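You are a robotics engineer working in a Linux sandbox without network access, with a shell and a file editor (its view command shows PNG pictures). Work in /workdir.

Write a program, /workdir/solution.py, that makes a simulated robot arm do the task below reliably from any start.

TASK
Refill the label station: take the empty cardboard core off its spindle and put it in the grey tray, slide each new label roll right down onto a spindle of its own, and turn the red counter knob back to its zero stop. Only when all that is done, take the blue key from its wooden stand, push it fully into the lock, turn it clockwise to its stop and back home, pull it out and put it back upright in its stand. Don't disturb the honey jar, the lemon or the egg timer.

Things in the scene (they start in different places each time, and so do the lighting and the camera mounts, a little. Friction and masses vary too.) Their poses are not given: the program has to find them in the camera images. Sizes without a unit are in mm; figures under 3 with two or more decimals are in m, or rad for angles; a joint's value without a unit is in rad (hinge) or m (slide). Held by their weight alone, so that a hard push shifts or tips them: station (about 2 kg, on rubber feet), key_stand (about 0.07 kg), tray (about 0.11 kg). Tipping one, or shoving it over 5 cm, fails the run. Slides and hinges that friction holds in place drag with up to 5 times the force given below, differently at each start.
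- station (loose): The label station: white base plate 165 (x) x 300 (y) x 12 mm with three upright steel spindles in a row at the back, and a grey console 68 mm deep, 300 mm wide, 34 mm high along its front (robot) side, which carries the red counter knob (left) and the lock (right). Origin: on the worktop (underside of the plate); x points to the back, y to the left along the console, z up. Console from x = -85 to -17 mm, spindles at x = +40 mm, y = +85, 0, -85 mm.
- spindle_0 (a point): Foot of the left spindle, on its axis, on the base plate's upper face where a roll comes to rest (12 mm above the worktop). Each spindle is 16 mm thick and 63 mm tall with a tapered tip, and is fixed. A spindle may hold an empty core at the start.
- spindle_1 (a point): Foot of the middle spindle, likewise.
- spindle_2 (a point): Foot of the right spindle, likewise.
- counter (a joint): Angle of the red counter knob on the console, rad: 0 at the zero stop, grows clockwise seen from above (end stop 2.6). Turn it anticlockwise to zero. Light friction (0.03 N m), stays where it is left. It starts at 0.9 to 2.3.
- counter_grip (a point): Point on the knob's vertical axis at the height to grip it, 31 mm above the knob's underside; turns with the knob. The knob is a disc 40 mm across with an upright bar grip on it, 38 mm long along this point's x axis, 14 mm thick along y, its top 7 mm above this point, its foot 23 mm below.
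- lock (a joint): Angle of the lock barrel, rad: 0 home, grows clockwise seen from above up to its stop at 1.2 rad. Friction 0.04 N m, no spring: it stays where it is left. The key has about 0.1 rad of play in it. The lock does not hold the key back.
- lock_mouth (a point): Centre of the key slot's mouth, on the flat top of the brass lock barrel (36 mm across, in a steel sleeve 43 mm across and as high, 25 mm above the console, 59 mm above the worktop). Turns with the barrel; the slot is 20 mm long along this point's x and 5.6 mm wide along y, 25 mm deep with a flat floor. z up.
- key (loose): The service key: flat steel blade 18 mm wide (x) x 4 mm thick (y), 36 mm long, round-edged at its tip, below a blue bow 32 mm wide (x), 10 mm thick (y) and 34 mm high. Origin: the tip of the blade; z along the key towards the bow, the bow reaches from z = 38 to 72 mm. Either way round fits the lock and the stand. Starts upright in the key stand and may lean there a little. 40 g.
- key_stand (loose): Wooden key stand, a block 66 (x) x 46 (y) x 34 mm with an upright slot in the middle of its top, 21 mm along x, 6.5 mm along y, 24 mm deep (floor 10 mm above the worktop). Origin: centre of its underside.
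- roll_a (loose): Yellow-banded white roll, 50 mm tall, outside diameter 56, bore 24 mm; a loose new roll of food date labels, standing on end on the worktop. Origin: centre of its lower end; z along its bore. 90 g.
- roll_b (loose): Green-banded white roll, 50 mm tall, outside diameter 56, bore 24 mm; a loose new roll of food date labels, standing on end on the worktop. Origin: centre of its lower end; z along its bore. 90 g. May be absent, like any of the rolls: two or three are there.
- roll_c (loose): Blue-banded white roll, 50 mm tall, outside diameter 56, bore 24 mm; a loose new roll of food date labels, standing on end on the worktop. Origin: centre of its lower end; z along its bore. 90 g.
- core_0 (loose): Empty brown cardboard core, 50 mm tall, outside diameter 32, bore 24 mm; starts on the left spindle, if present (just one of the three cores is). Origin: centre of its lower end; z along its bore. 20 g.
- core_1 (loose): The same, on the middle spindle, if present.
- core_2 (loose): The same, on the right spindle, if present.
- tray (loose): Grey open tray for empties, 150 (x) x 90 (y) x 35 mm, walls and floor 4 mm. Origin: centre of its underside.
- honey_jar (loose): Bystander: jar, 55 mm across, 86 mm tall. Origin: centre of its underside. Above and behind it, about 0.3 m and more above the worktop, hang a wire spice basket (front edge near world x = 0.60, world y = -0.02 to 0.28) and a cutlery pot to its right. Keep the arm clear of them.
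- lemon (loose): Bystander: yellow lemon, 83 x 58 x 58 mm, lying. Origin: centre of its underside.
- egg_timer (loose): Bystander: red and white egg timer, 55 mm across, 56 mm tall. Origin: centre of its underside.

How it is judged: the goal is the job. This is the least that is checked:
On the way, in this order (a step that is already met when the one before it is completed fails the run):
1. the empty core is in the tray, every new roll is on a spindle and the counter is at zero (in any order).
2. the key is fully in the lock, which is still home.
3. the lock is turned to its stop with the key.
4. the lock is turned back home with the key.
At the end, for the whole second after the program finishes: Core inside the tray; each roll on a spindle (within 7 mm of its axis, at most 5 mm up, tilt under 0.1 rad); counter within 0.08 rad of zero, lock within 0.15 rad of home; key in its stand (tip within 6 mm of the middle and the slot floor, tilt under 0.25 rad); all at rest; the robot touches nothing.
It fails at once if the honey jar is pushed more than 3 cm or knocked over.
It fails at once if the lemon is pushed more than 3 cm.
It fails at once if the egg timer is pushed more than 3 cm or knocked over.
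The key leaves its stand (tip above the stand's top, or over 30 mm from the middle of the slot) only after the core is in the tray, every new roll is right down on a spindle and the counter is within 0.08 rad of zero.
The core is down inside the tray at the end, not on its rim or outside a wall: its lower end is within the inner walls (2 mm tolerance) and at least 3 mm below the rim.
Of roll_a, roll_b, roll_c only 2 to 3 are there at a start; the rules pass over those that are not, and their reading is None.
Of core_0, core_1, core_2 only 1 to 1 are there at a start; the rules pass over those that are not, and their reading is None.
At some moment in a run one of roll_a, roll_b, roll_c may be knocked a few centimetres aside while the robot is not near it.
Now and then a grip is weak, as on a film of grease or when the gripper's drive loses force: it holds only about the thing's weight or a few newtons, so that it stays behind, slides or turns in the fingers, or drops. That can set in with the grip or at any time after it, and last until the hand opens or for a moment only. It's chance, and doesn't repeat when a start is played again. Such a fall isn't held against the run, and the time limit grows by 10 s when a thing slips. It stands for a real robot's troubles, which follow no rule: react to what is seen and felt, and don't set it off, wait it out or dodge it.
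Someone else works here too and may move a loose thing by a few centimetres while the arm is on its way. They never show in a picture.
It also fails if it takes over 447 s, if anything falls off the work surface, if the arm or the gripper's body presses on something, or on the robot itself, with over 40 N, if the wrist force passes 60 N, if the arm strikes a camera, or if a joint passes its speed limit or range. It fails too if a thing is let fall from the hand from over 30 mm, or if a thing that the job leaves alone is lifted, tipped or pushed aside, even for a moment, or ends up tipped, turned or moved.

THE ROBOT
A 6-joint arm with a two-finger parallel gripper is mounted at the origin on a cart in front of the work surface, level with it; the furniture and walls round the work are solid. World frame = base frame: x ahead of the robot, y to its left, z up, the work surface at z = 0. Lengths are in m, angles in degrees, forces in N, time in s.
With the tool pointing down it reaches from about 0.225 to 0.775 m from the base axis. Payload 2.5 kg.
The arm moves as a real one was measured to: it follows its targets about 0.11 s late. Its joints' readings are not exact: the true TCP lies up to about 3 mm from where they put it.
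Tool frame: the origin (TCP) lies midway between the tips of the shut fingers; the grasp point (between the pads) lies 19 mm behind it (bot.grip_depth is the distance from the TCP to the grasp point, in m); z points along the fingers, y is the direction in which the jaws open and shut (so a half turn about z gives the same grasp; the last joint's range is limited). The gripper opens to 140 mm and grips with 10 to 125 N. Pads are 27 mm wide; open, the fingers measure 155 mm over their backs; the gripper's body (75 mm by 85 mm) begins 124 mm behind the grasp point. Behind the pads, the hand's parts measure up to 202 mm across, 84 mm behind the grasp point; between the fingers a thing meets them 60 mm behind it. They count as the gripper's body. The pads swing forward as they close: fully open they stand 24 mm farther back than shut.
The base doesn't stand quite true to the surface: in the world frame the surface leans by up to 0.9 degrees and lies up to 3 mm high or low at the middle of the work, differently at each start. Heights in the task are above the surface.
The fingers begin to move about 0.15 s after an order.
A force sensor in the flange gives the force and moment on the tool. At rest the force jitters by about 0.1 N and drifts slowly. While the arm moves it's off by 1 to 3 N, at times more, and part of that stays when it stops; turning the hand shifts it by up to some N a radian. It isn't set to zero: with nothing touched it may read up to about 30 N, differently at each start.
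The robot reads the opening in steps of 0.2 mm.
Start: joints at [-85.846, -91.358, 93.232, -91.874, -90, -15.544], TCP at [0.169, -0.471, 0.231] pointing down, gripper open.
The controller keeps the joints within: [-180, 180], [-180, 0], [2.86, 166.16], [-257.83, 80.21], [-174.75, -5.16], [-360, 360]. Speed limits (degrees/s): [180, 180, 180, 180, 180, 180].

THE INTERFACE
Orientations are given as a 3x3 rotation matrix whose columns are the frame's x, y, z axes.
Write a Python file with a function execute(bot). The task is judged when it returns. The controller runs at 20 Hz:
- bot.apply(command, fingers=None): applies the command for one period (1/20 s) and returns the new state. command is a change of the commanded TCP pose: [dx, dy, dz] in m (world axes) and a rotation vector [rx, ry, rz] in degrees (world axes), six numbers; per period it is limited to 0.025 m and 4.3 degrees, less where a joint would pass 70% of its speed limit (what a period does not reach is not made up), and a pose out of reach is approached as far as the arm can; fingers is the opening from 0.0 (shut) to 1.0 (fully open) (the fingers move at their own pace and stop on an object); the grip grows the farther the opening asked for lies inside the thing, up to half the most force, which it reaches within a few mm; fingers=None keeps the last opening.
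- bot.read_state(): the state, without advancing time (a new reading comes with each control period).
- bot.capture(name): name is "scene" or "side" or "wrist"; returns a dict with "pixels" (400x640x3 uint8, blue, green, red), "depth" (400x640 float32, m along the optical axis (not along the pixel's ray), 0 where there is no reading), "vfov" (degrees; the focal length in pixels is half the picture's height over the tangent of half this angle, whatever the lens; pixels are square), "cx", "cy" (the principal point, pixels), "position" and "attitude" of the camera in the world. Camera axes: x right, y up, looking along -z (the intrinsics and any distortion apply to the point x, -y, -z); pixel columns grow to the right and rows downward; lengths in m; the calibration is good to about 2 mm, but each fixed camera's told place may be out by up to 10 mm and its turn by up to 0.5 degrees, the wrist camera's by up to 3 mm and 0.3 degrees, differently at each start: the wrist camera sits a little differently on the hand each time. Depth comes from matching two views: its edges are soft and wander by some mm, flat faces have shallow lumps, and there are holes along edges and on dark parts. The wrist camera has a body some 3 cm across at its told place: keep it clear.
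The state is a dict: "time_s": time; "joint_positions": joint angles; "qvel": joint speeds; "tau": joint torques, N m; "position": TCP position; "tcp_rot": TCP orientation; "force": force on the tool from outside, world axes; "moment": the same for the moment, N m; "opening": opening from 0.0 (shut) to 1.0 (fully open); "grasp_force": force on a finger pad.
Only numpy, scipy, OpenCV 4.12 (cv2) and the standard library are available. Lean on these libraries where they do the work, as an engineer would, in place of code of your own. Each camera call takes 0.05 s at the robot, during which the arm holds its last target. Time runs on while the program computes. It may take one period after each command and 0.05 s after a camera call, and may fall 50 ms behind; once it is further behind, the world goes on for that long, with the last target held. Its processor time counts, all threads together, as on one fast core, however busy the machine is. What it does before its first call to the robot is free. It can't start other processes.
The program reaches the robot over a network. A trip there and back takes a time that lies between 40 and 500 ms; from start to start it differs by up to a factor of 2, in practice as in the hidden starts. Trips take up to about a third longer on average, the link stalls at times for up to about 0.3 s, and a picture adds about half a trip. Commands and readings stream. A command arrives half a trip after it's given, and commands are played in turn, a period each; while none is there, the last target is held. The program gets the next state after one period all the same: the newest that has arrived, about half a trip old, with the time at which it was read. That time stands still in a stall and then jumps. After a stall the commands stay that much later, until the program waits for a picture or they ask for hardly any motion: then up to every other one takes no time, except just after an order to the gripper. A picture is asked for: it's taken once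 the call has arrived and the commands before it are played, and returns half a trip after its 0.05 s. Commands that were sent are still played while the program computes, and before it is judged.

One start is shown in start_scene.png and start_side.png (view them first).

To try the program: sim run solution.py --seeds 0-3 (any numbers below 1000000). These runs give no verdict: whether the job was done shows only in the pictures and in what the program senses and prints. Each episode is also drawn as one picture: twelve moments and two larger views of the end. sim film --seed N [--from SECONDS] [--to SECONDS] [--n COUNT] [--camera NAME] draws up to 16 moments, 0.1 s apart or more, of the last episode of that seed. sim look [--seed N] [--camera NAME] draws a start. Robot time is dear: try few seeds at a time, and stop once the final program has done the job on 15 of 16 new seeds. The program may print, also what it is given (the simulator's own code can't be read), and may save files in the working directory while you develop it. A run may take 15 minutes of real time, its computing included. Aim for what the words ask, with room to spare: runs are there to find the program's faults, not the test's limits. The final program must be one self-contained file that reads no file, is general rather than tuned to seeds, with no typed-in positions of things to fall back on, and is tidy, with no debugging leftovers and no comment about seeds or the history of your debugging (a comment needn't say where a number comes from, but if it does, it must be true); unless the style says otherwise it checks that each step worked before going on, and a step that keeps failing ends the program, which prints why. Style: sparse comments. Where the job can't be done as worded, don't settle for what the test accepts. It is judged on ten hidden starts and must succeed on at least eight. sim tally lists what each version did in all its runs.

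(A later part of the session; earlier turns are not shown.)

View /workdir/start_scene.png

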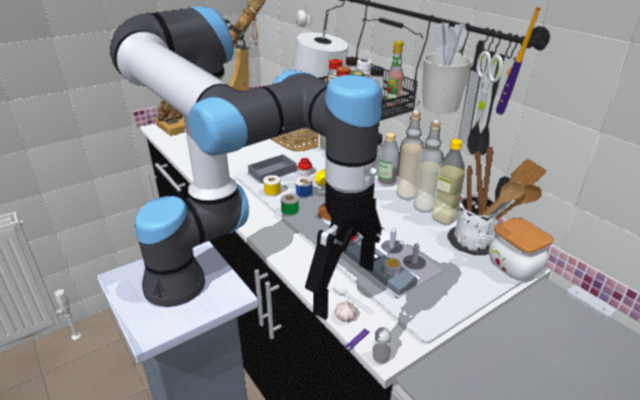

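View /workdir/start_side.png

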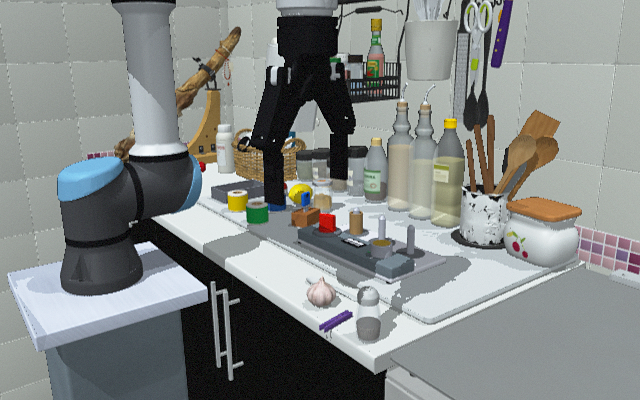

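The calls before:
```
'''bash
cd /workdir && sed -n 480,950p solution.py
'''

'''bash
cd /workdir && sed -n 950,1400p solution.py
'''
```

```text
    frame = Rotation.align_vectors([tube.axis], [[0, 0, 1]])[0]
    rims = tube.centre + frame.apply(circle(np.zeros(2), width / 2 - 2, 2 - TUBE_LENGTH / 2, TUBE_LENGTH / 2 - 2))
    hull = cv2.convexHull(view.project(rims).astype(np.int32))
    seen = (cv2.fillConvexPoly(np.zeros(view.valid.shape, np.uint8), hull, 1) > 0) & view.valid & ~view.hand
    if seen.sum() < max(0.8 * cv2.contourArea(hull), 300):
        return 0.0
    points, coloured = view.xyz[seen], colour(view.bgr[seen]).mean()
    radial = np.linalg.norm(np.cross(points - tube.centre, tube.axis), axis=1)
    along = (points - tube.centre) @ tube.axis * np.sign((view.eye - tube.centre) @ tube.axis)
    lidded = view.area[seen][(radial < 8) & (along > TUBE_LENGTH / 2 - 3)].sum() > 80
    if lidded or not (0.5 < coloured if width == CORE_WIDTH else 0.08 < coloured < 0.95):
        return 0.0
    filled = (np.abs(tube_distance(points, tube, width)) < 2.0) | (radial < 13)
    return filled.mean() if np.mean(tube_distance(seed, tube, width) < 2.0) > 0.6 else 0.0


def find_tubes(view, colour, width, known, least):
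    """Rolls or cores in any attitude, by their coloured parts, away from the known places; best first."""
    found, cloud = [], view.solids()
    cloud = cloud[np.abs(cloud[:, 2]) > 3]

    def tube_of(params):
        return Tube(params[:3], params[3:] / np.linalg.norm(params[3:]))

    patches = cv2.erode((colour(view.bgr) & view.layer(-14, 135)).astype(np.uint8), np.ones((2, 2))) > 0
    for seed in view.blobs(patches & view.valid, 60, 3400):
        middle = np.median(seed, axis=0)
        if any(np.linalg.norm(middle[:2] - xy) < 33 for xy in known + [tube.centre[:2] for _, tube in found]):
            continue
        near = cloud[np.linalg.norm(cloud - middle, axis=1) < width / 2 + 18]
        near = near[::len(near) // 250 + 1]
        starts = [np.r_[middle - (0, 0, 0.4 * width), unit(heading), 0] for heading in range(0, 180, 45)]
        starts += [np.r_[middle - (0, 0, 15), 0.6 * unit(heading), 1] for heading in range(0, 360, 120)]
        tubes = [tube_of(least_squares(
            lambda p: np.r_[tube_distance(near, tube_of(p), width), 10 * (p[3:] @ p[3:] - 1)],
            start, loss="cauchy", x_scale=(20, 20, 20, 1, 1, 1), max_nfev=30).x) for start in starts]
        top_z = np.percentile(seed[:, 2], 90)
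        rim = cv2.minEnclosingCircle(seed[seed[:, 2] > top_z - 4, :2].astype(np.float32))[0]
        tubes.append(Tube(np.r_[rim, top_z - TUBE_LENGTH / 2], np.array([0.0, 0.0, 1.0])))
        best = max(((tube_match(view, tube, width, colour, seed), tube) for tube in tubes), key=lambda pair: pair[0])
        if best[0] > least:
            found.append(best)
    return [tube for _, tube in sorted(found, key=lambda pair: -pair[0])]


def find_loose_keys(view):
    """The key by the broad faces of its bow and blade, lying about or held across its width."""
    cloud = view.xyz[view.flat]
    step = (BOW_THICKNESS - 4.0) / 2

    def plane(points):
        middle = points.mean(0)
        normal = np.linalg.svd(points - middle, full_matrices=False)[2][2]
        return middle, normal * np.sign(normal @ (view.eye - middle))

    found = []
    for bow in view.blobs(is_blue(view.bgr) & view.flat, 450, 1500):
        middle, normal = plane(bow)
        for band in (2.0, 1.0, 0.8):
            face = bow[np.abs((bow - middle) @ normal) < band]
            middle, normal = plane(face if len(face) > 50 else bow)
        frame = Rotation.align_vectors([normal], [[0, 0, 1]])[0].as_matrix()
        xy, sides, angle = cv2.minAreaRect(((bow - middle) @ frame)[:, :2].astype(np.float32))
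        if min(sides) < 24 or max(sides) > 42:
            continue
        centre = middle + frame @ (*xy, 0.0)
        near = cloud[np.linalg.norm(cloud - centre, axis=1) < 60]
        local = (near - centre) @ frame
        level = np.abs(local[:, 2] + step) < 2.2

        def strip(heading, inner, outer):
            x, y = turned(local[:, :2], -heading).T
            return level & (x > 26) & (x < 52) & (np.abs(y) >= inner) & (np.abs(y) < outer)

        heading = max(angle + np.arange(0, 360, 90), key=lambda h: strip(h, 0, 9).sum() - strip(h, 13, 22).sum())
        blade = near[strip(heading, 0, 12)]
        if len(blade) < 0.2 * len(face) or strip(heading, 13, 22).sum() > 0.6 * len(blade):
            continue
        middle, normal = plane(np.vstack([face, blade + step * normal]))
        centre -= ((centre - middle) @ normal + BOW_THICKNESS / 2) * normal
        axis = np.cross(normal, np.cross(blade.mean(0) - centre, normal))
        found.append(LooseKey(centre, axis / np.linalg.norm(axis), normal))
    return found


def held_across(view):
    """How the key sits between fingers that hold it across its width; None if it isn't there."""
    for key in find_loose_keys(view):
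        if np.linalg.norm(key.centre - view.tcp) < 40:
            tip = (key.centre + (KEY_LENGTH - BOW_HEIGHT / 2) * key.axis - view.tcp) @ view.tool
            lean = lean_of(-key.axis @ view.tool)
            return Hold(tip, lean, heading_of(tool_axes(0.0, lean) @ (key.normal @ view.tool)) + 90.0)
    return None


def held_roll(view):
    """How a roll sits between the fingers; None if its top isn't there."""
    local = view.in_tool()
    x, y, z = np.moveaxis(local, -1, 0)
    points = local[view.flat & (np.abs(x) < 45) & (np.abs(y) < ROLL_WIDTH / 2 - 3) & (z > -62) & (z < 4)]
    plane = fit_plane(points, (15, 6, 3, 1.5))
    if plane is None:
        return None
    lean = np.degrees(np.arctan(plane[0]))
    along, up = np.insert(turned([(1, 0), (0, -1)], lean), 1, 0, axis=1)
    base = np.array([0, 0, plane[2]])
    face = points[np.abs(points[:, :2] @ plane[:2] + plane[2] - points[:, 2]) < 2]

    def ring(p):
        return view.tcp + (base + circle(p, RING_RADIUS, 0.0) @ np.array([along, (0, 1, 0), up])) @ view.tool.T

    guess = np.array([np.percentile((face - base) @ along, (2, 98)).mean(), 0.0])
    fit = view.fit_outline(is_brown, ring, guess, held=True)
    x, y = guess if fit is None else fit
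    return Hold(base + x * along + (0, y, 0) - TUBE_LENGTH * up, lean)


def held_core(view):
    """How far the core's lower end is beyond the TCP; None if it isn't there."""
    x, y, z = np.moveaxis(view.in_tool(), -1, 0)
    wall = z[view.valid & is_brown(view.bgr) & (np.abs(x) < 22) & (np.abs(y) < 18) & (z > -62)]
    return Hold(np.array([0.0, 0.0, np.percentile(wall, 4) + TUBE_LENGTH]), 0.0) if len(wall) > 200 else None


def held_key(view):
    """How the key sits between the fingers: from the bow's profile and, where it shows, the blade's corner."""
    local = view.in_tool()
    x, y, z = np.moveaxis(local, -1, 0)
    points = local[is_blue(view.bgr) & view.valid & (np.abs(x) < 45) & (np.abs(y) < 2.2) & (z > -70) & (z < 35)][:, ::2]
    if len(points) < 100:
        return None
    rounding, bow_z = 4.5, KEY_LENGTH - BOW_HEIGHT / 2

    def misfit(p):
        return box_distance(np.abs(turned(points - p[:2], -p[2])) - (BOW_WIDTH / 2, BOW_HEIGHT / 2) + rounding) - rounding

    start = np.percentile(points[:, 0], 90) - BOW_WIDTH / 2, np.percentile(points[:, 1], 10) + BOW_HEIGHT / 2
    fit = min((least_squares(misfit, (*start, lean), loss="cauchy", f_scale=0.4) for lean in (0.0, -25.0, 25.0)),
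              key=lambda result: result.cost)
    if np.mean(np.abs(fit.fun) < 1.0) < 0.6:
        return None
    lean = fit.x[2]
    tip = fit.x[:2] + turned((0.0, bow_z), lean)

    step, offsets = 0.6, np.arange(-6, 9)
    scan = np.insert(tip + turned([(8.7 + step * k, 0.0) for k in offsets], lean), 1, 0, axis=1)
    scan = view.tcp + scan @ view.tool.T
    if not is_blue(np.stack([view.sample(view.bgr[..., i], scan) for i in range(3)], -1)).any():
        end = run_end(view.sample(view.bgr.mean(2), scan), 16.0)
        if end is not None and abs(end + offsets[0]) * step < 1.5:
            slide = (end + offsets[0]) * step
            tip, lean = tip + turned((slide, 0.0), lean), lean - np.degrees(slide / bow_z)
    return Hold(np.insert(tip, 1, 0), lean)


class Arm:
    """Motion, touch and sight, all in the levelled frame."""

    def __init__(self, bot):
        self.bot = bot
        self.state = bot.read_state()
        self.sent = (1000.0 * np.array(self.state["position"]), np.array(self.state["tcp_rot"]))
        self.table = (np.zeros(3), np.eye(3))
        self.pose = np.r_[self.sent[0], heading_of(self.sent[1][:, 0]), 0.0]
        self.fingers = FULL_OPENING
        self.wrenches = deque(maxlen=4)
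        self.delays = []
        self.camera_errors = []
        self.white = np.ones(3)

    @property
    def time(self):
        return self.state["time_s"]

    @property
    def delay(self):
        """From a command to the reading that shows it done."""
        return np.median(self.delays[-7:]) if self.delays else 1.0

    @property
    def creep(self):
        """A speed at which a touch is felt in time."""
        return 1.6 / self.delay

    @property
    def opening(self):
        return self.state["opening"] * FULL_OPENING

    @property
    def squeeze(self):
        return self.state["grasp_force"]

    @property
    def holding(self):
        return self.squeeze > 0.1

    def reached(self):
        """The pose as last read."""
        origin, axes = self.table
        tool = axes.T @ self.state["tcp_rot"]
        yaw = self.pose[3] + wrap(heading_of(tool[:, 1]) + 90.0 - self.pose[3])
        return np.r_[(1000.0 * self.state["position"] - origin) @ axes, yaw, heading_of((-tool[2, 2], tool[2, 0]))]

    def at(self, z=None, yaw=None):
        """The present pose with another height or yaw."""
        return np.array([old if new is None else new for old, new in zip(self.pose, (None, None, z, yaw, None))])

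    def step(self, pose):
        origin, axes = self.table
        position, rotation = origin + axes @ pose[:3], axes @ tool_axes(*pose[3:])
        turn = Rotation.from_matrix(rotation @ self.sent[1].T).as_rotvec(degrees=True)
        self.state = self.bot.apply(np.r_[(position - self.sent[0]) / 1000.0, turn], self.fingers / FULL_OPENING)
        self.sent, self.pose = (position, rotation), np.array(pose, float)
        self.wrenches.append(np.r_[self.state["force"], self.state["moment"]])

    def move(self, goal, speed=200.0, turn_speed=48.0, pivot=(0.0, 0.0, 0.0)):
        if np.abs(goal - self.pose).max() > 0.02:
            for pose in line(self.pose, goal, speed, turn_speed, pivot, eased=True):
                self.step(pose)

    def wait(self, seconds):
        end = self.time + seconds
        while self.time < end:
            self.step(self.pose)

    def arrived(self):
        return np.abs(self.reached() - self.pose).max() < 0.15 and np.abs(self.state["qvel"]).max() < 0.5

    def settle(self):
        """Wait until the readings show the last command."""
        start = self.time
        while not self.arrived() and self.time < start + self.delay + 0.4:
            self.step(self.pose)
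        if self.arrived() and self.time > start + 0.2:
            self.delays.append(self.time - start)

    def tare(self):
        self.settle()
        self.wait(0.1)
        return np.mean(self.wrenches, axis=0)

    def feel(self, poses, zero, force, torque=np.inf):
        """Follow poses until the load passes a limit, and go back to where it did. True if it did."""
        todo, end = deque(poses), np.inf
        poses = np.array([self.pose, *poses])
        while self.time < end and (todo or not self.arrived()):
            self.step(todo.popleft() if todo else self.pose)
            if not todo:
                end = min(end, self.time + self.delay + 0.4)
            load = (self.wrenches[-1] + self.wrenches[-2]) / 2 - zero
            if np.linalg.norm(load[:3]) > force or abs(load[5]) > torque:
                for pose in line(self.pose, poses[np.argmin(np.linalg.norm(poses - self.reached(), axis=1))], 150.0):
                    self.step(pose)
                self.wait(self.delay)
                return True
        return False

    def set_fingers(self, opening):
        """Order an opening and wait until the fingers stand still."""
        self.fingers = float(np.clip(opening, 0.0, FULL_OPENING))
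        start, last, since = self.time, self.opening, self.time
        while abs(self.opening - self.fingers) > 0.25 and self.time < start + 3.0:
            self.step(self.pose)
            if abs(self.opening - last) > 0.25:
                last, since = self.opening, self.time
            if self.time > since + 0.2 and (since > start or self.time > start + self.delay + 0.6):
                break

    def grip(self, width, force):
        """Close on a thing with little more than the force, so that it slides before the wrist is overloaded."""
        for self.fingers in np.linspace(width + 4.0, width - force / GRIP_STIFFNESS, 6):
            self.step(self.pose)
        before = 0.0
        for _ in range(4):
            self.wait(self.delay + 0.3)
            if self.squeeze > 0.6 * force and abs(self.opening - width) < 3.5:
                return
            if before > 1.0 and self.squeeze < before + 0.5:
                break
            before = self.squeeze
            self.fingers -= max(force - self.squeeze, 0.0) / GRIP_STIFFNESS
        raise Failed(f"the grip did not take ({self.opening:.1f} mm, {self.squeeze:.1f} N)")

    def look(self, level=True):
        """Take a wrist picture. Open fingertips in it fix the camera's place, and the board the frame."""
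        self.settle()
        shot = self.bot.capture("wrist")
        self.state = self.bot.read_state()
        tcp, tool = 1000.0 * self.state["position"], self.state["tcp_rot"]
        if level and not self.arrived() and np.abs(self.state["qvel"]).max() < 0.5:
            self.sent = (tcp, tool)     # the controller cut a move short
        view = View(shot, (1000.0 * shot["position"] - tcp) @ tool, tool.T @ shot["attitude"])
        if self.opening > FULL_OPENING - 0.3 and len(self.camera_errors) < 5:
            error = fingertip_error(view)
            if error is not None:
                self.camera_errors.append(error)
        if self.camera_errors:
            error = np.median(self.camera_errors, axis=0)
            view.xyz, view.eye = view.xyz - error, view.eye - error
        view.reframe((self.table[0] - tcp) @ tool, tool.T @ self.table[1])
        if level:
            self.level(view)
        view.bgr /= self.white.astype(np.float32)
        return view

    def level(self, view):
        board = view.flat & view.layer(-10, 10) & (view.xyz[..., 0] > 400)
        plane = fit_plane(view.xyz[board][::7], (5, 3, 1.5, 1.5))
        if plane is None:
            return
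        origin = np.array([0, 0, plane[2]])
        axes = Rotation.align_vectors([[-plane[0], -plane[1], 1]], [[0, 0, 1]])[0].as_matrix()
        view.reframe(origin, axes)
        self.pose[:3] = (self.pose[:3] - origin) @ axes
        self.table = (self.table[0] + self.table[1] @ origin, self.table[1] @ axes)
        colours = view.bgr[board][::7] + 1
        self.white = np.median(colours / colours.mean(1, keepdims=True), axis=0)


class Job:
    def __init__(self, bot):
        self.arm = Arm(bot)
        self.station = self.tray = self.stand = None
        self.loads = []         # what each spindle carried when last seen
        self.rolls = []         # where rolls stood when last seen
        self.roll_count = 0
        self.roll_area = None   # the middle of where the rolls stood at first
        self.ground = None      # the points there, when last seen with an empty hand
        self.hold = None        # of the key, while it is gripped
        self.key_slot = None    # the slot that the gripped key stands in
        self.lock_worked = False

    def say(self, text):
        print(f"[{self.arm.time:5.1f} s] {text}")

    def repeat(self, name, step, tries=TRIES):
        """Run a step until it reports its goal met. The number of times it failed."""
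        failures = 0
        for _ in range(3 * tries):
            try:
                if step():
                    self.say(f"{name}: done")
                    return failures
            except Failed as why:
                self.say(f"{name}: {why}")
                failures += 1
                if failures == tries:
                    break
        raise Stopped(f"{name} keeps failing")

    # Moving and looking

    def travel(self, pose):
        """Up, across and down to a pose. A tilted hand changes its yaw upright, well short of the basket."""
        arm = self.arm
        tilted = max(abs(arm.pose[4]), abs(pose[4])) > 15.0
        height = max(arm.pose[2], pose[2]) if arm.holding else min(arm.pose[2], pose[2])
        height = max(height, CLEAR_Z + 45.0 * tilted)
        if arm.pose[2] < height - 1:
            arm.move(arm.at(z=height))
        if tilted and abs(pose[3] - arm.pose[3]) > 20.0:
            for x, y, _, yaw, _ in (arm.pose, pose):
                arm.move(np.array([min(x, BASKET_X - 130.0), y, height, yaw, 0.0]), turn_speed=40.0)
        arm.move(np.r_[pose[:2], max(pose[2], height), pose[3:]], turn_speed=30.0 if tilted else 48.0)
        arm.move(pose)

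    def pass_stand(self, yaw):
        """Carry a thing past the key, not over it."""
        x, y = self.stand.xy
        self.travel(np.array([min(x + 58.0, BASKET_X - 60.0), y, self.arm.pose[2], yaw, 0.0]))

    def look_at(self, xy, z=115.0, yaw=FRONT, ahead=35.0, carrying=False):
        """Look at a place that lies ahead of the fingers, on the camera's side."""
        arm = self.arm
        x, y = xy - ahead * unit(yaw)
        x = min(x, BASKET_X - 75.0 if y > BASKET_Y - 80.0 else WORK_X[1] - 90.0)
        if not carrying:
            arm.move(arm.at(z=max(arm.pose[2], CLEAR_Z)))
            arm.fingers = FULL_OPENING
        self.travel(np.array([x, y, z, yaw, 0.0]))
        if not carrying:
            arm.set_fingers(FULL_OPENING)
        return arm.look()

    def overlook(self, xy):
        """Look at a stretch of the board from high up, and note what stands on it."""
        view = self.look_at(np.array(xy), OVERLOOK_Z, ahead=0.0)
        self.station = find_station(view) or self.station
        self.tray = find_tray(view) or self.tray
        self.stand = find_stand(view) or self.stand
        self.note_rolls(find_rolls(view))
        return view

    def note_rolls(self, found):
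        loaded = self.loads.count("roll")
        self.roll_count = min(max(self.roll_count, loaded + len(found)), len(SPINDLES))
        unseen = [old for old in self.rolls if all(np.linalg.norm(old - new) > 50 for new in found)]
        self.rolls = found + (unseen if loaded + len(found) < self.roll_count or not self.loads else [])

    def see(self, name, find, xy, z, yaw, ahead, carrying):
        """Look for a thing where it was last seen, then from higher up."""
        for rise in (0.0, 60.0):
            view = self.look_at(xy, z + rise, yaw, ahead + rise / 3, carrying)
            thing = find(view)
            if thing is not None:
                return view, thing
        raise Failed(f"can't see the {name}")

    def see_station(self, xy, z, ahead, carrying=False):
        view, self.station = self.see("station", find_station, xy, z, self.station.yaw, ahead, carrying)
        return view

    def see_stand(self, z=115.0, carrying=False):
        yaw, ahead = yaw_along(self.stand.heading), 48.0 if carrying else 60.0
        view, self.stand = self.see("key stand", find_stand, self.stand.xy, z, yaw, ahead, carrying)
        return view

    def see_tray(self, z=115.0, carrying=False):
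        view, self.tray = self.see("tray", find_tray, self.tray.xy, z, FRONT, 50.0, carrying)
        return view

    def inspect(self):
        view = self.see_station(self.station.middle, 140.0, 80.0)
        self.loads = [spindle_load(view, xy) for xy in self.station.spindles]
        return view

    def survey(self):
        for xy in SURVEY:
            self.overlook(xy)
        for name, seen in (("station", self.station), ("tray", self.tray), ("key stand", self.stand),
                           ("rolls", self.rolls), ("fingertips", self.arm.camera_errors)):
            if not seen:
                raise Failed(f"can't see the {name}")
        self.roll_count = int(np.clip(len(self.rolls), 2, len(SPINDLES)))
        self.roll_area = np.mean(self.rolls, axis=0)
        return True

    # Gripping and letting go

    def take(self, pose, top_z, width, force, margin=10.0, cramped=False):
        """Bring the open fingers round a thing whose top is at top_z, and grip it."""
        arm, opening = self.arm, width + 2 * margin
        arm.move(arm.at(z=max(arm.pose[2], CLEAR_Z)))
        arm.fingers = opening
        free = arm.wrenches[-1][2]
        level = max(top_z - pad_setback(opening) - 2.0, pose[2])
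        self.travel(np.r_[pose[:2], level + 14.0, pose[3:]])
        arm.set_fingers(opening)
        arm.move(arm.at(z=level), speed=30.0)
        zero = arm.tare()
        try:
            descent = line(arm.pose, pose, arm.creep if cramped else 40.0)
            if zero[2] > free + 8.0 or arm.feel(descent, zero, force=7.0):
                raise Failed("the fingers met something on the way down")
            arm.grip(width, force)
        except Failed:
            self.let_go(opening - arm.opening)
            raise

    def let_go(self, margin=10.0):
        arm = self.arm
        arm.set_fingers(arm.opening + margin)
        arm.move(arm.at(z=max(arm.pose[2] + 50.0, CLEAR_Z)))

    def check_grip(self, name, measure, grip_z):
        """Lift a thing a little and see that it has come along; let go of it if it hasn't."""
        arm = self.arm
        arm.move(arm.at(z=arm.pose[2] + 10.0))
        hold = measure(arm.look(level=False))
        if arm.squeeze < WEAK_GRIP or has_slipped(hold, grip_z, arm.pose[4]):
            self.let_go()
```

```text
            self.let_go()
            raise Failed(f"the grip on the {name} gave way")

    def lift(self, z):
        self.arm.move(self.arm.at(z=max(z, self.arm.pose[2] + 30.0)), speed=80.0)

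    def lower(self, hold, xy, z, yaw, doubt=1.0):
        """Lower a held thing from where it hovers until it touches down at about z. Its height then."""
        arm = self.arm
        near_z = z + doubt + 1.5
        near, end = carry_pose(hold, xy, near_z, yaw), carry_pose(hold, xy, z - doubt, yaw)
        arm.feel(line(arm.pose, near, 35.0) + line(near, end, arm.creep), arm.tare(), force=5.0)
        return arm.pose[2] - near[2] + near_z

    def roomiest(self, poses, cloud, opening, effort):
        """Of several grasps, one with room for the hand and little effort."""
        cloud = cloud[np.linalg.norm(cloud[:, :2] - poses[0][:2], axis=1) < 200]
        cloud = cloud[cloud[:, 2] > min(pose[2] for pose in poses) - 22]
        gaps = np.array([hand_clearance(cloud, pose, opening) for pose in poses])
        best = np.argmax(np.minimum(gaps, 10.0) - [effort(pose) for pose in poses])
        return poses[best], gaps[best]

    def turn_to_stop(self, pose_at, start, earliest, end, pivot=(0.0, 0.0, 0.0)):
        """Turn briskly to the yaw `start`, then feel for a stop between `earliest` and `end`."""
        arm, opening, sense = self.arm, self.arm.opening, np.sign(end - start)
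        arm.move(pose_at(start), turn_speed=35.0, pivot=pivot)
        for _ in range(3):
            hit = arm.feel(line(arm.pose, pose_at(end), 10.0, 4.0, pivot), arm.tare(), force=30.0, torque=0.2)
            if not hit or sense * (arm.pose[3] - earliest) > 0:
                return hit and arm.opening < opening + 1.5
        return False

    # The counter

    def zero_counter(self):
        self.inspect()
        station = self.station
        self.take(np.r_[station.knob, KNOB_Z - 23.0, station.yaw - station.counter, 0.0], KNOB_Z, KNOB_THICKNESS, 25.0)
        hit = self.turn_to_stop(lambda yaw: self.arm.at(yaw=yaw), station.yaw - 4.0, station.yaw - 2.0, station.yaw + 6.0)
        self.let_go(16.0)
        if not hit:
            raise Failed("the zero stop was not felt")
        return True

    # Things that were dropped

    def find_stray(self, name, find, enough=lambda: False):
        """Search the board for a dropped thing and look at it closely. The thing, and the points round it."""
        for xy in SEARCH:
            wide = self.overlook(xy)
            if xy == SEARCH[0]:
                self.ground = wide.solids()
            if enough():
                return None, None
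            for guess in find(wide, 0.7):
                view = self.look_at(guess.centre[:2], max(115.0, guess.centre[2] + 70.0), ahead=60.0)
                for thing in find(view, 0.82):
                    if np.linalg.norm(thing.centre - guess.centre) < 60:
                        far = wide.solids()
                        far = far[np.linalg.norm(far - thing.centre, axis=1) > 45]
                        return thing, np.vstack([view.solids(), far])
        raise Failed(f"can't find the {name}")

    def tube_finder(self, colour, width):
        def find(view, least):
            known = [self.station.lock, self.stand.xy, *find_rolls(view)]
            known += [xy for xy, load in zip(self.station.spindles, self.loads) if load == "roll"]
            return find_tubes(view, colour, width, known, least)
        return find

    def take_tube(self, tube, cloud, width, upright):
        """Grip a tube however it lies; if it is to be set upright, where possible with the hand tilted half way."""
        axis = tube.axis * (1 if tube.axis[2] >= 0 else -1)
        tilt, heading = np.degrees(np.arccos(axis[2])), heading_of(axis)
        cloud = cloud[tube_distance(cloud, tube, width) > 4.0]

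        def hold_of(pose):
            axes = tool_axes(*pose[3:])
            up = axis @ axes * (1 if axis @ axes[:, 2] < 0 else -1)
            return Hold((tube.centre - pose[:3]) @ axes - up * TUBE_LENGTH / 2, lean_of(up) if abs(up[1]) < 0.5 else 90.0)

        def effort(pose):
            lean = abs(hold_of(pose).lean) if upright else 0.0
            off_centre = np.linalg.norm(backed_off(pose, 7.0)[:3] - tube.centre)
            return 0.03 * (abs(pose[4]) + lean) + 6.0 * (lean > MAX_LEAN) + 0.2 * off_centre + 0.005 * abs(pose[3] - FRONT)

        def grasps(yaws, shifts):
            return [backed_off(np.r_[tube.centre + shift * axis, in_range(yaw), pitch], -7.0)
                    for yaw in yaws for pitch in np.arange(-45.0, 46.0, 7.5) for shift in shifts]

        across = grasps(range(0, 360, 20), [0]) if tilt < 12 else grasps([heading, heading + 180], [-12, 0, 12])
        by_ends = grasps([heading - 90, heading + 90], [0])
        for poses, span in [(across, width), (by_ends, TUBE_LENGTH)][:1 + (tilt > 75)]:
            pose, gap = self.roomiest(poses, cloud, span + 12.0, effort)
            if gap > 1.0:
                top_z = tube.centre[2] + axis[2] * TUBE_LENGTH / 2 + np.sin(np.radians(tilt)) * width / 2
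                self.take(pose, top_z + abs(np.sin(np.radians(pose[4]))) * PAD_HALF_WIDTH, span, 15.0, 6.0, gap < 8.0)
                return hold_of(pose)
        raise Failed("there is no room for the fingers")

    def free_place(self, radius):
        """A place with room round it on the board, near where the rolls stood."""
        ground = self.ground
        on_board = np.abs(ground[:, 2]) < 3.5
        places = ground[on_board & (ground[:, 0] < BASKET_X - 100.0)][::12, :2]
        places = places[np.linalg.norm(places - self.roll_area, axis=1) < 130.0]
        room = KDTree(ground[~on_board, :2]).query(places, k=[3])[0].ravel()
        if not (room > radius + 3.0).any():
            raise Failed("there is no free place on the board")
        return places[np.argmax(np.minimum(room, radius + 25.0) - 0.05 * np.linalg.norm(places - self.roll_area, axis=1))]

    def set_down(self, hold, xy, yaws):
        """Put the thing in the hand on the board, with one of the yaws."""
        arm = self.arm
        self.lift(CLEAR_Z + 45.0)
        pose, _ = self.roomiest([carry_pose(hold, xy, 0.0, yaw) for yaw in yaws], self.ground[self.ground[:, 2] > 3.5],
                                  arm.opening + 10.0, lambda p: 0.01 * abs(p[3] - arm.pose[3]))
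        self.travel(carry_pose(hold, xy, 35.0, pose[3]))
        self.lower(hold, xy, 1.5, pose[3], doubt=5.0)
        self.let_go()

    def stand_roll(self, hold, xy):
        self.set_down(hold, xy, [yaw_along(heading, hold.lean) for heading in np.arange(-90.0, 90.0, 15.0)])
        self.rolls.append(xy)

    def recover_roll(self):
        """Stand a dropped roll up, or failing that lay it where there is room to."""
        tube, cloud = self.find_stray("roll", self.tube_finder(is_coloured, ROLL_WIDTH),
                                      lambda: self.loads.count("roll") + len(self.rolls) >= self.roll_count)
        if tube is None:
            return
        place = self.free_place(ROLL_WIDTH / 2 + 5.0)
        hold, pose = self.take_tube(tube, cloud, ROLL_WIDTH, upright=True), self.arm.pose
        if abs(hold.lean) <= MAX_LEAN:
            self.stand_roll(hold, place)
        else:
            centre = (tube.centre - pose[:3]) @ tool_axes(*pose[3:])
            yaw = yaw_along(pose[3] + LAID_HEADING - heading_of(tube.axis))
            self.set_down(lying_hold(centre, hold.lean, ROLL_WIDTH / 2), place, [yaw])
        if "other" in self.loads:
            self.inspect()

    def recover_key(self):
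        """Put a dropped key back in its stand with the hand tilted, or failing that lay it where there is room to."""
        arm = self.arm
        key, cloud = self.find_stray("key", lambda view, least: find_loose_keys(view))
        heading, middle = heading_of(key.axis), key.centre + (KEY_LENGTH - BOW_HEIGHT) / 2 * key.axis
        x, y, z = ((cloud - middle) @ np.c_[key.axis, np.cross(key.normal, key.axis), key.normal]).T
        cloud = cloud[(z > -3.0) & ((np.abs(x) > KEY_LENGTH / 2 + 3) | (np.abs(y) > BOW_WIDTH / 2 + 3) | (z > 8.0))]

        def grasp(yaw, pitch):
            """With the pads' lowest corners just above what the bow lies on."""
            corner = np.clip(pitch / 10.0, -1, 1) * PAD_HALF_WIDTH * tool_axes(yaw, pitch)[:, 0]
            return np.r_[key.centre - 4.0 * key.normal + corner, in_range(yaw), pitch]

        def lean(pose):
            return lean_of(-key.axis @ tool_axes(*pose[3:]))

        poses = [grasp(heading, pitch) for pitch in (-15, 0, 15, 30, 45)] + [grasp(heading + 180, p) for p in (-15, 0, 15)]
        pose, gap = self.roomiest(poses, cloud, BOW_WIDTH + 12.0, lambda p: 0.03 * abs(p[4]) + 6 * (abs(lean(p)) > MAX_LEAN))
        if gap < 1.0 or abs(np.cross(key.normal, key.axis)[2]) > 0.4:
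            raise Failed("the key lies where the fingers can't get at it")
        place = self.free_place(KEY_LENGTH / 2)
        self.take(pose, pose[2] + 12.0, BOW_WIDTH, 22.0, 6.0, cramped=True)
        if abs(lean(pose)) > MAX_LEAN:
            hold = lying_hold((middle - pose[:3]) @ tool_axes(*pose[3:]), lean(pose), BOW_THICKNESS / 2)
            self.set_down(hold, place, [in_range(pose[3] + LAID_HEADING - heading)])
            return
        self.lift(CLEAR_Z + 50.0)
        self.hold = Hold(np.array([0.0, 0.0, KEY_GRIP_Z]), lean(pose), 90.0)
        self.travel(np.r_[self.stand.xy, arm.pose[2], yaw_along(self.stand.heading + 90.0, lean(pose)), lean(pose)])

    # The core

    def clear_core(self):
        arm = self.arm
        view = self.inspect()
        if "core" in self.loads:
            xy = self.station.spindles[self.loads.index("core")]
            fit = view.fit_outline(is_brown, lambda p: circle(p, CORE_WIDTH / 2, PLATE_Z, PLATE_Z + TUBE_LENGTH), xy)
            self.take(np.r_[xy if fit is None else fit, PLATE_Z + TUBE_GRIP_Z, self.station.yaw, 0.0],
                      PLATE_Z + TUBE_LENGTH, CORE_WIDTH - 1.0, 13.0)
            self.check_grip("core", held_core, TUBE_GRIP_Z)
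            self.lift(CLEAR_Z + 30.0)
            self.pass_stand(FRONT)
            drop = TUBE_GRIP_Z
        elif core_in_tray(self.see_tray(), self.tray):
            return True
        else:
            tube, cloud = self.find_stray("core", self.tube_finder(is_cardboard, CORE_WIDTH))
            self.take_tube(tube, cloud, CORE_WIDTH, upright=False)
            self.lift(CLEAR_Z + 30.0)
            drop = CORE_WIDTH / 2 - 7.0
        self.see_tray(arm.pose[2], carrying=True)
        if not arm.holding:
            raise Failed("the core was dropped")
        hold, yaw = Hold(np.array([0.0, 0.0, drop]), 0.0), yaw_along(self.tray.heading)
        self.travel(carry_pose(hold, self.tray.xy, TRAY_Z + 5.0, yaw))
        self.lower(hold, self.tray.xy, TRAY_FLOOR_Z + 0.5, yaw)
        self.let_go()
        view = self.see_tray()
        self.note_rolls(find_rolls(view))
        if not core_in_tray(view, self.tray):
            raise Failed("the core is not in the tray")
        self.loads = [None if load == "core" else load for load in self.loads]
        return True

    # The rolls

    def fetch_roll(self):
        """Lift a standing roll. Where it stood."""
        xy = min(self.rolls, key=lambda roll: roll[1])
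        view = self.look_at(xy)
        found = find_rolls(view)
        self.rolls = [roll for roll in self.rolls if roll is not xy]
        self.note_rolls(found)
        if not found:
            raise Failed("a roll is not where it was")
        cloud, grasps = view.solids(), []
        self.ground = cloud
        for roll in found:
            others = cloud[(np.linalg.norm(cloud[:, :2] - roll, axis=1) > ROLL_WIDTH / 2 + 4) & (cloud[:, 2] > 8)]
            poses = [np.r_[roll, TUBE_GRIP_Z, yaw, pitch] for yaw in FRONT + np.arange(-90.0, 91.0, 7.5)
                     for pitch in ((0.0, -7.0, -14.0) if roll[0] > BASKET_X - 60.0 else (0.0,))]
            pose, gap = self.roomiest(poses, others, ROLL_WIDTH + 18.0,
                                      lambda p: 0.03 * abs(p[3] - self.station.yaw) - 0.1 * p[4])
            grasps.append((min(gap, 5.0) - 0.02 * np.linalg.norm(roll - xy), gap, pose))
        _, gap, pose = max(grasps, key=lambda grasp: grasp[0])
        xy = pose[:2]
        if np.linalg.norm(xy - view.tcp[:2]) > 90:
            xy = min(find_rolls(self.look_at(xy)) or [xy], key=lambda roll: np.linalg.norm(roll - pose[:2]))
        self.take(np.r_[xy, pose[2:]], TUBE_LENGTH, ROLL_WIDTH, 13.0, np.clip(gap + 7.0, 3.5, 9.0), cramped=gap < -2.0)
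        self.check_grip("roll", held_roll, TUBE_GRIP_Z)
        self.lift(CLEAR_Z + TUBE_GRIP_Z)
        self.rolls = [roll for roll in self.rolls if np.linalg.norm(roll - xy) > 30]
        return xy

    def seat_roll(self, index, source):
        arm = self.arm
        self.pass_stand(self.station.yaw)
        for _ in range(3):
            view = self.look_at(self.station.middle, arm.pose[2], self.station.yaw, 55.0, carrying=True)
            if not arm.holding:
                raise Failed("the roll was dropped")
            hold, station = held_roll(view), find_station(view)
            if hold is None or station is None or abs(hold.lean) > 20.0:
                break
            self.station = station
            xy, yaw = station.spindles[index], yaw_along(station.heading, hold.lean)
            self.travel(carry_pose(hold, xy, SPINDLE_Z + 5.0, yaw))
            height = self.lower(hold, xy, PLATE_Z + 0.5, yaw)
            if height > PLATE_Z + 5.0 and arm.holding:
                view = arm.look(level=False)
                hold = held_roll(view) or hold
                height = (view.tcp + view.tool @ hold.origin)[2]
            if height < PLATE_Z + 15.0 or not arm.holding:
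                self.let_go(8.0)
                return
            arm.move(arm.at(z=CLEAR_Z + max(hold.origin[2], TUBE_GRIP_Z)), speed=50.0)
        self.stand_roll(hold or Hold(np.array([0.0, 0.0, TUBE_GRIP_Z]), 0.0), source)
        raise Failed("the roll would not go on its spindle")

    def load_rolls(self):
        """Load one more roll, or make sure that none is left."""
        loaded = self.loads.count("roll")
        if loaded == len(SPINDLES):
            return True
        if loaded == self.roll_count:
            view = self.overlook(SEARCH[0])
            if loaded == self.roll_count:
                if not self.tube_finder(is_coloured, ROLL_WIDTH)(view, 0.88):
                    return True
                self.roll_count += 1
        if loaded + len(self.rolls) < self.roll_count:
            self.recover_roll()
            return False
        if None not in self.loads:
            self.inspect()
            raise Failed("no spindle is free")
        source = self.fetch_roll()
        try:
            self.seat_roll(self.loads.index(None), source)
        finally:
            if not self.arm.holding:
                self.inspect()
        if self.loads.count("roll") <= loaded:
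            raise Failed("the roll is not down on its spindle")
        self.say(f"rolls: {loaded + 1} of {self.roll_count} on")
        return False

    # The key

    def lock_slot(self, angle=0.0):
        return Slot(self.station.lock, self.station.heading - angle, LOCK_Z, LOCK_FLOOR_Z)

    def locate_key(self):
        """The slot that the key stands in and its bow, if it does."""
        def in_stand():
            return find_bow(self.see_stand(), self.stand), self.stand

        def in_lock():
            view = self.look_at(self.station.lock, 140.0, self.station.yaw, 65.0)
            return find_bow(view, self.lock_slot()), self.lock_slot()

        near_lock = np.linalg.norm(self.arm.pose[:2] - self.station.lock) < 100
        for look in (in_lock, in_stand) if near_lock else (in_stand, in_lock):
            bow, slot = look()
            if bow is not None:
                return slot, bow
        return None, None

    def grip_key(self, slot, bow):
        if slot.top_z == LOCK_Z:
            yaw = self.station.yaw + wrap(bow.heading - self.station.yaw + 35.0, 180.0) - 35.0
        else:
            yaw = yaw_along(slot.heading)
        xy = slot.xy + unit(yaw) * ((bow.xy - slot.xy) @ unit(yaw))
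        self.take(np.r_[xy, slot.floor_z + KEY_GRIP_Z, yaw, 0.0], slot.floor_z + KEY_LENGTH, BOW_THICKNESS, 20.0, 12.0)
        self.hold, self.key_slot = Hold(np.array([0.0, 0.0, KEY_GRIP_Z]), 0.0), slot

    def release_key(self):
        self.hold = self.key_slot = None
        self.let_go(20.0)

    def pull_key(self):
        arm, slot, hold = self.arm, self.key_slot, self.hold
        self.hold = self.key_slot = None
        self.check_grip("key", held_key, KEY_GRIP_Z)
        self.hold = hold
        arm.move(arm.at(z=slot.top_z + 3.0 + KEY_GRIP_Z), speed=35.0)
        self.lift(CLEAR_Z + KEY_GRIP_Z)

    def insert_key(self, slot):
        """Push the key into a slot. True if it was felt to meet the floor."""
        arm, hold = self.arm, self.hold
        yaw = yaw_along(slot.heading - hold.twist, hold.lean)
        axes = tool_axes(yaw, hold.lean)
        free_blade = -axes[2] @ hold.origin - PAD_HALF_WIDTH * abs(axes[2, 0])
        bottom = max(slot.floor_z - 1.5, slot.top_z + 3.0 - free_blade)
        for offset in ((0, 0), (1.3, 0), (-1.3, 0), (0, 1.2), (0, -1.2)):
            xy = slot.xy + turned(offset, yaw)
            hover = carry_pose(hold, xy, slot.top_z + 1.5, yaw)
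            if np.linalg.norm(hover - arm.pose) > 10:
                self.travel(hover)
            arm.move(hover)
            zero = arm.tare()
            if not arm.feel(line(hover, carry_pose(hold, xy, slot.top_z - 2.2, yaw), arm.creep), zero, force=7.0):
                break
            arm.move(hover)
        else:
            arm.move(carry_pose(hold, slot.xy, CLEAR_Z, yaw))
            raise Failed("the key missed the slot")
        near = carry_pose(hold, xy, bottom + 3.5, yaw)
        hit = arm.feel(line(arm.pose, near, 15.0), zero, force=12.0)
        hit = hit or arm.feel(line(near, carry_pose(hold, xy, bottom, yaw), arm.creep), arm.tare(), force=4.0)
        height = arm.pose[2] - hover[2] + slot.top_z + 1.5
        self.key_slot = slot._replace(xy=xy)
        return hit and abs(height - slot.floor_z) < 1.5

    def turn_lock(self):
        arm, home, hold = self.arm, self.station.yaw, self.hold
        tip = arm.pose[:3] + tool_axes(*arm.pose[3:]) @ hold.origin

        def pose_at(yaw):
            return carry_pose(hold, tip[:2], tip[2] + 0.4, yaw)

        for name, end, sense in (("its stop", home - LOCK_TRAVEL, -1), ("home", home, 1)):
            angles = end + sense * (KEY_PLAY + np.array([-2.0, -1.0, 9.0]))
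            if not self.turn_to_stop(pose_at, *angles, pivot=hold.origin):
                self.release_key()
                raise Failed(f"the lock was not felt to reach {name}")
            self.say(f"key: felt the lock reach {name}, with the key turned {home - arm.pose[3]:.0f} degrees")
        arm.move(pose_at(home), pivot=hold.origin)
        self.lock_worked = True

    def note_key(self, hold):
        if not self.arm.holding:
            self.hold = None
            raise Failed("the key slipped out of the fingers")
        if hold is None:
            raise Failed("can't see the key in the fingers")
        self.hold = hold

    def aim_at_lock(self):
        """Look at the lock and at the key in the fingers. The lock's angle."""
        view = self.see_station(self.station.lock, CLEAR_Z + max(self.hold.origin[2], KEY_GRIP_Z), 30.0, carrying=True)
        self.note_key(held_key(view))
        return lock_angle(view, self.station)

    def aim_at_stand(self):
        """Look at the stand and at the key in the fingers. A key held across its width is above the stand already."""
        if self.hold.twist:
            view = self.arm.look()
            self.stand = find_stand(view) or self.stand
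            self.note_key(held_across(view))
        else:
            self.note_key(held_key(self.see_stand(CLEAR_Z + max(self.hold.origin[2], KEY_GRIP_Z), carrying=True)))

    def work_key(self):
        """Take the key one stage on from wherever it is."""
        if self.hold is None:
            slot, bow = self.locate_key()
            if slot is None:
                self.recover_key()
                return False
            if self.lock_worked and slot.top_z == STAND_Z:
                return True
            self.grip_key(slot, bow)
        if self.key_slot is not None:
            in_lock = self.key_slot.top_z == LOCK_Z
            if in_lock and not self.lock_worked:
                self.turn_lock()
            self.pull_key()
            if in_lock and self.aim_at_lock() > 7.0:
                self.lock_worked = False
                raise Failed("the lock is not home")
        if self.lock_worked or self.hold.twist:
            self.aim_at_stand()
            self.insert_key(self.stand)
            self.release_key()
        else:
            angle = self.aim_at_lock()
            if self.insert_key(self.lock_slot(angle if angle > 4.0 else 0.0)) and not has_slipped(self.hold, KEY_GRIP_Z):
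                self.say("key: fully in the lock")
            else:
                self.release_key()
        return False

    def run(self):
        self.repeat("survey", self.survey, 2)
        self.repeat("counter", self.zero_counter)
        self.repeat("core", self.clear_core)
        if self.repeat("rolls", self.load_rolls, 2 * TRIES):
            self.repeat("core", self.clear_core)
        if self.station.counter > 3.5:
            self.repeat("counter", self.zero_counter)
        self.repeat("key", self.work_key, 2 * TRIES)


def execute(bot):
    job = Job(bot)
    try:
        job.run()
    except Stopped as why:
        job.say(f"stopped: {why}")
```

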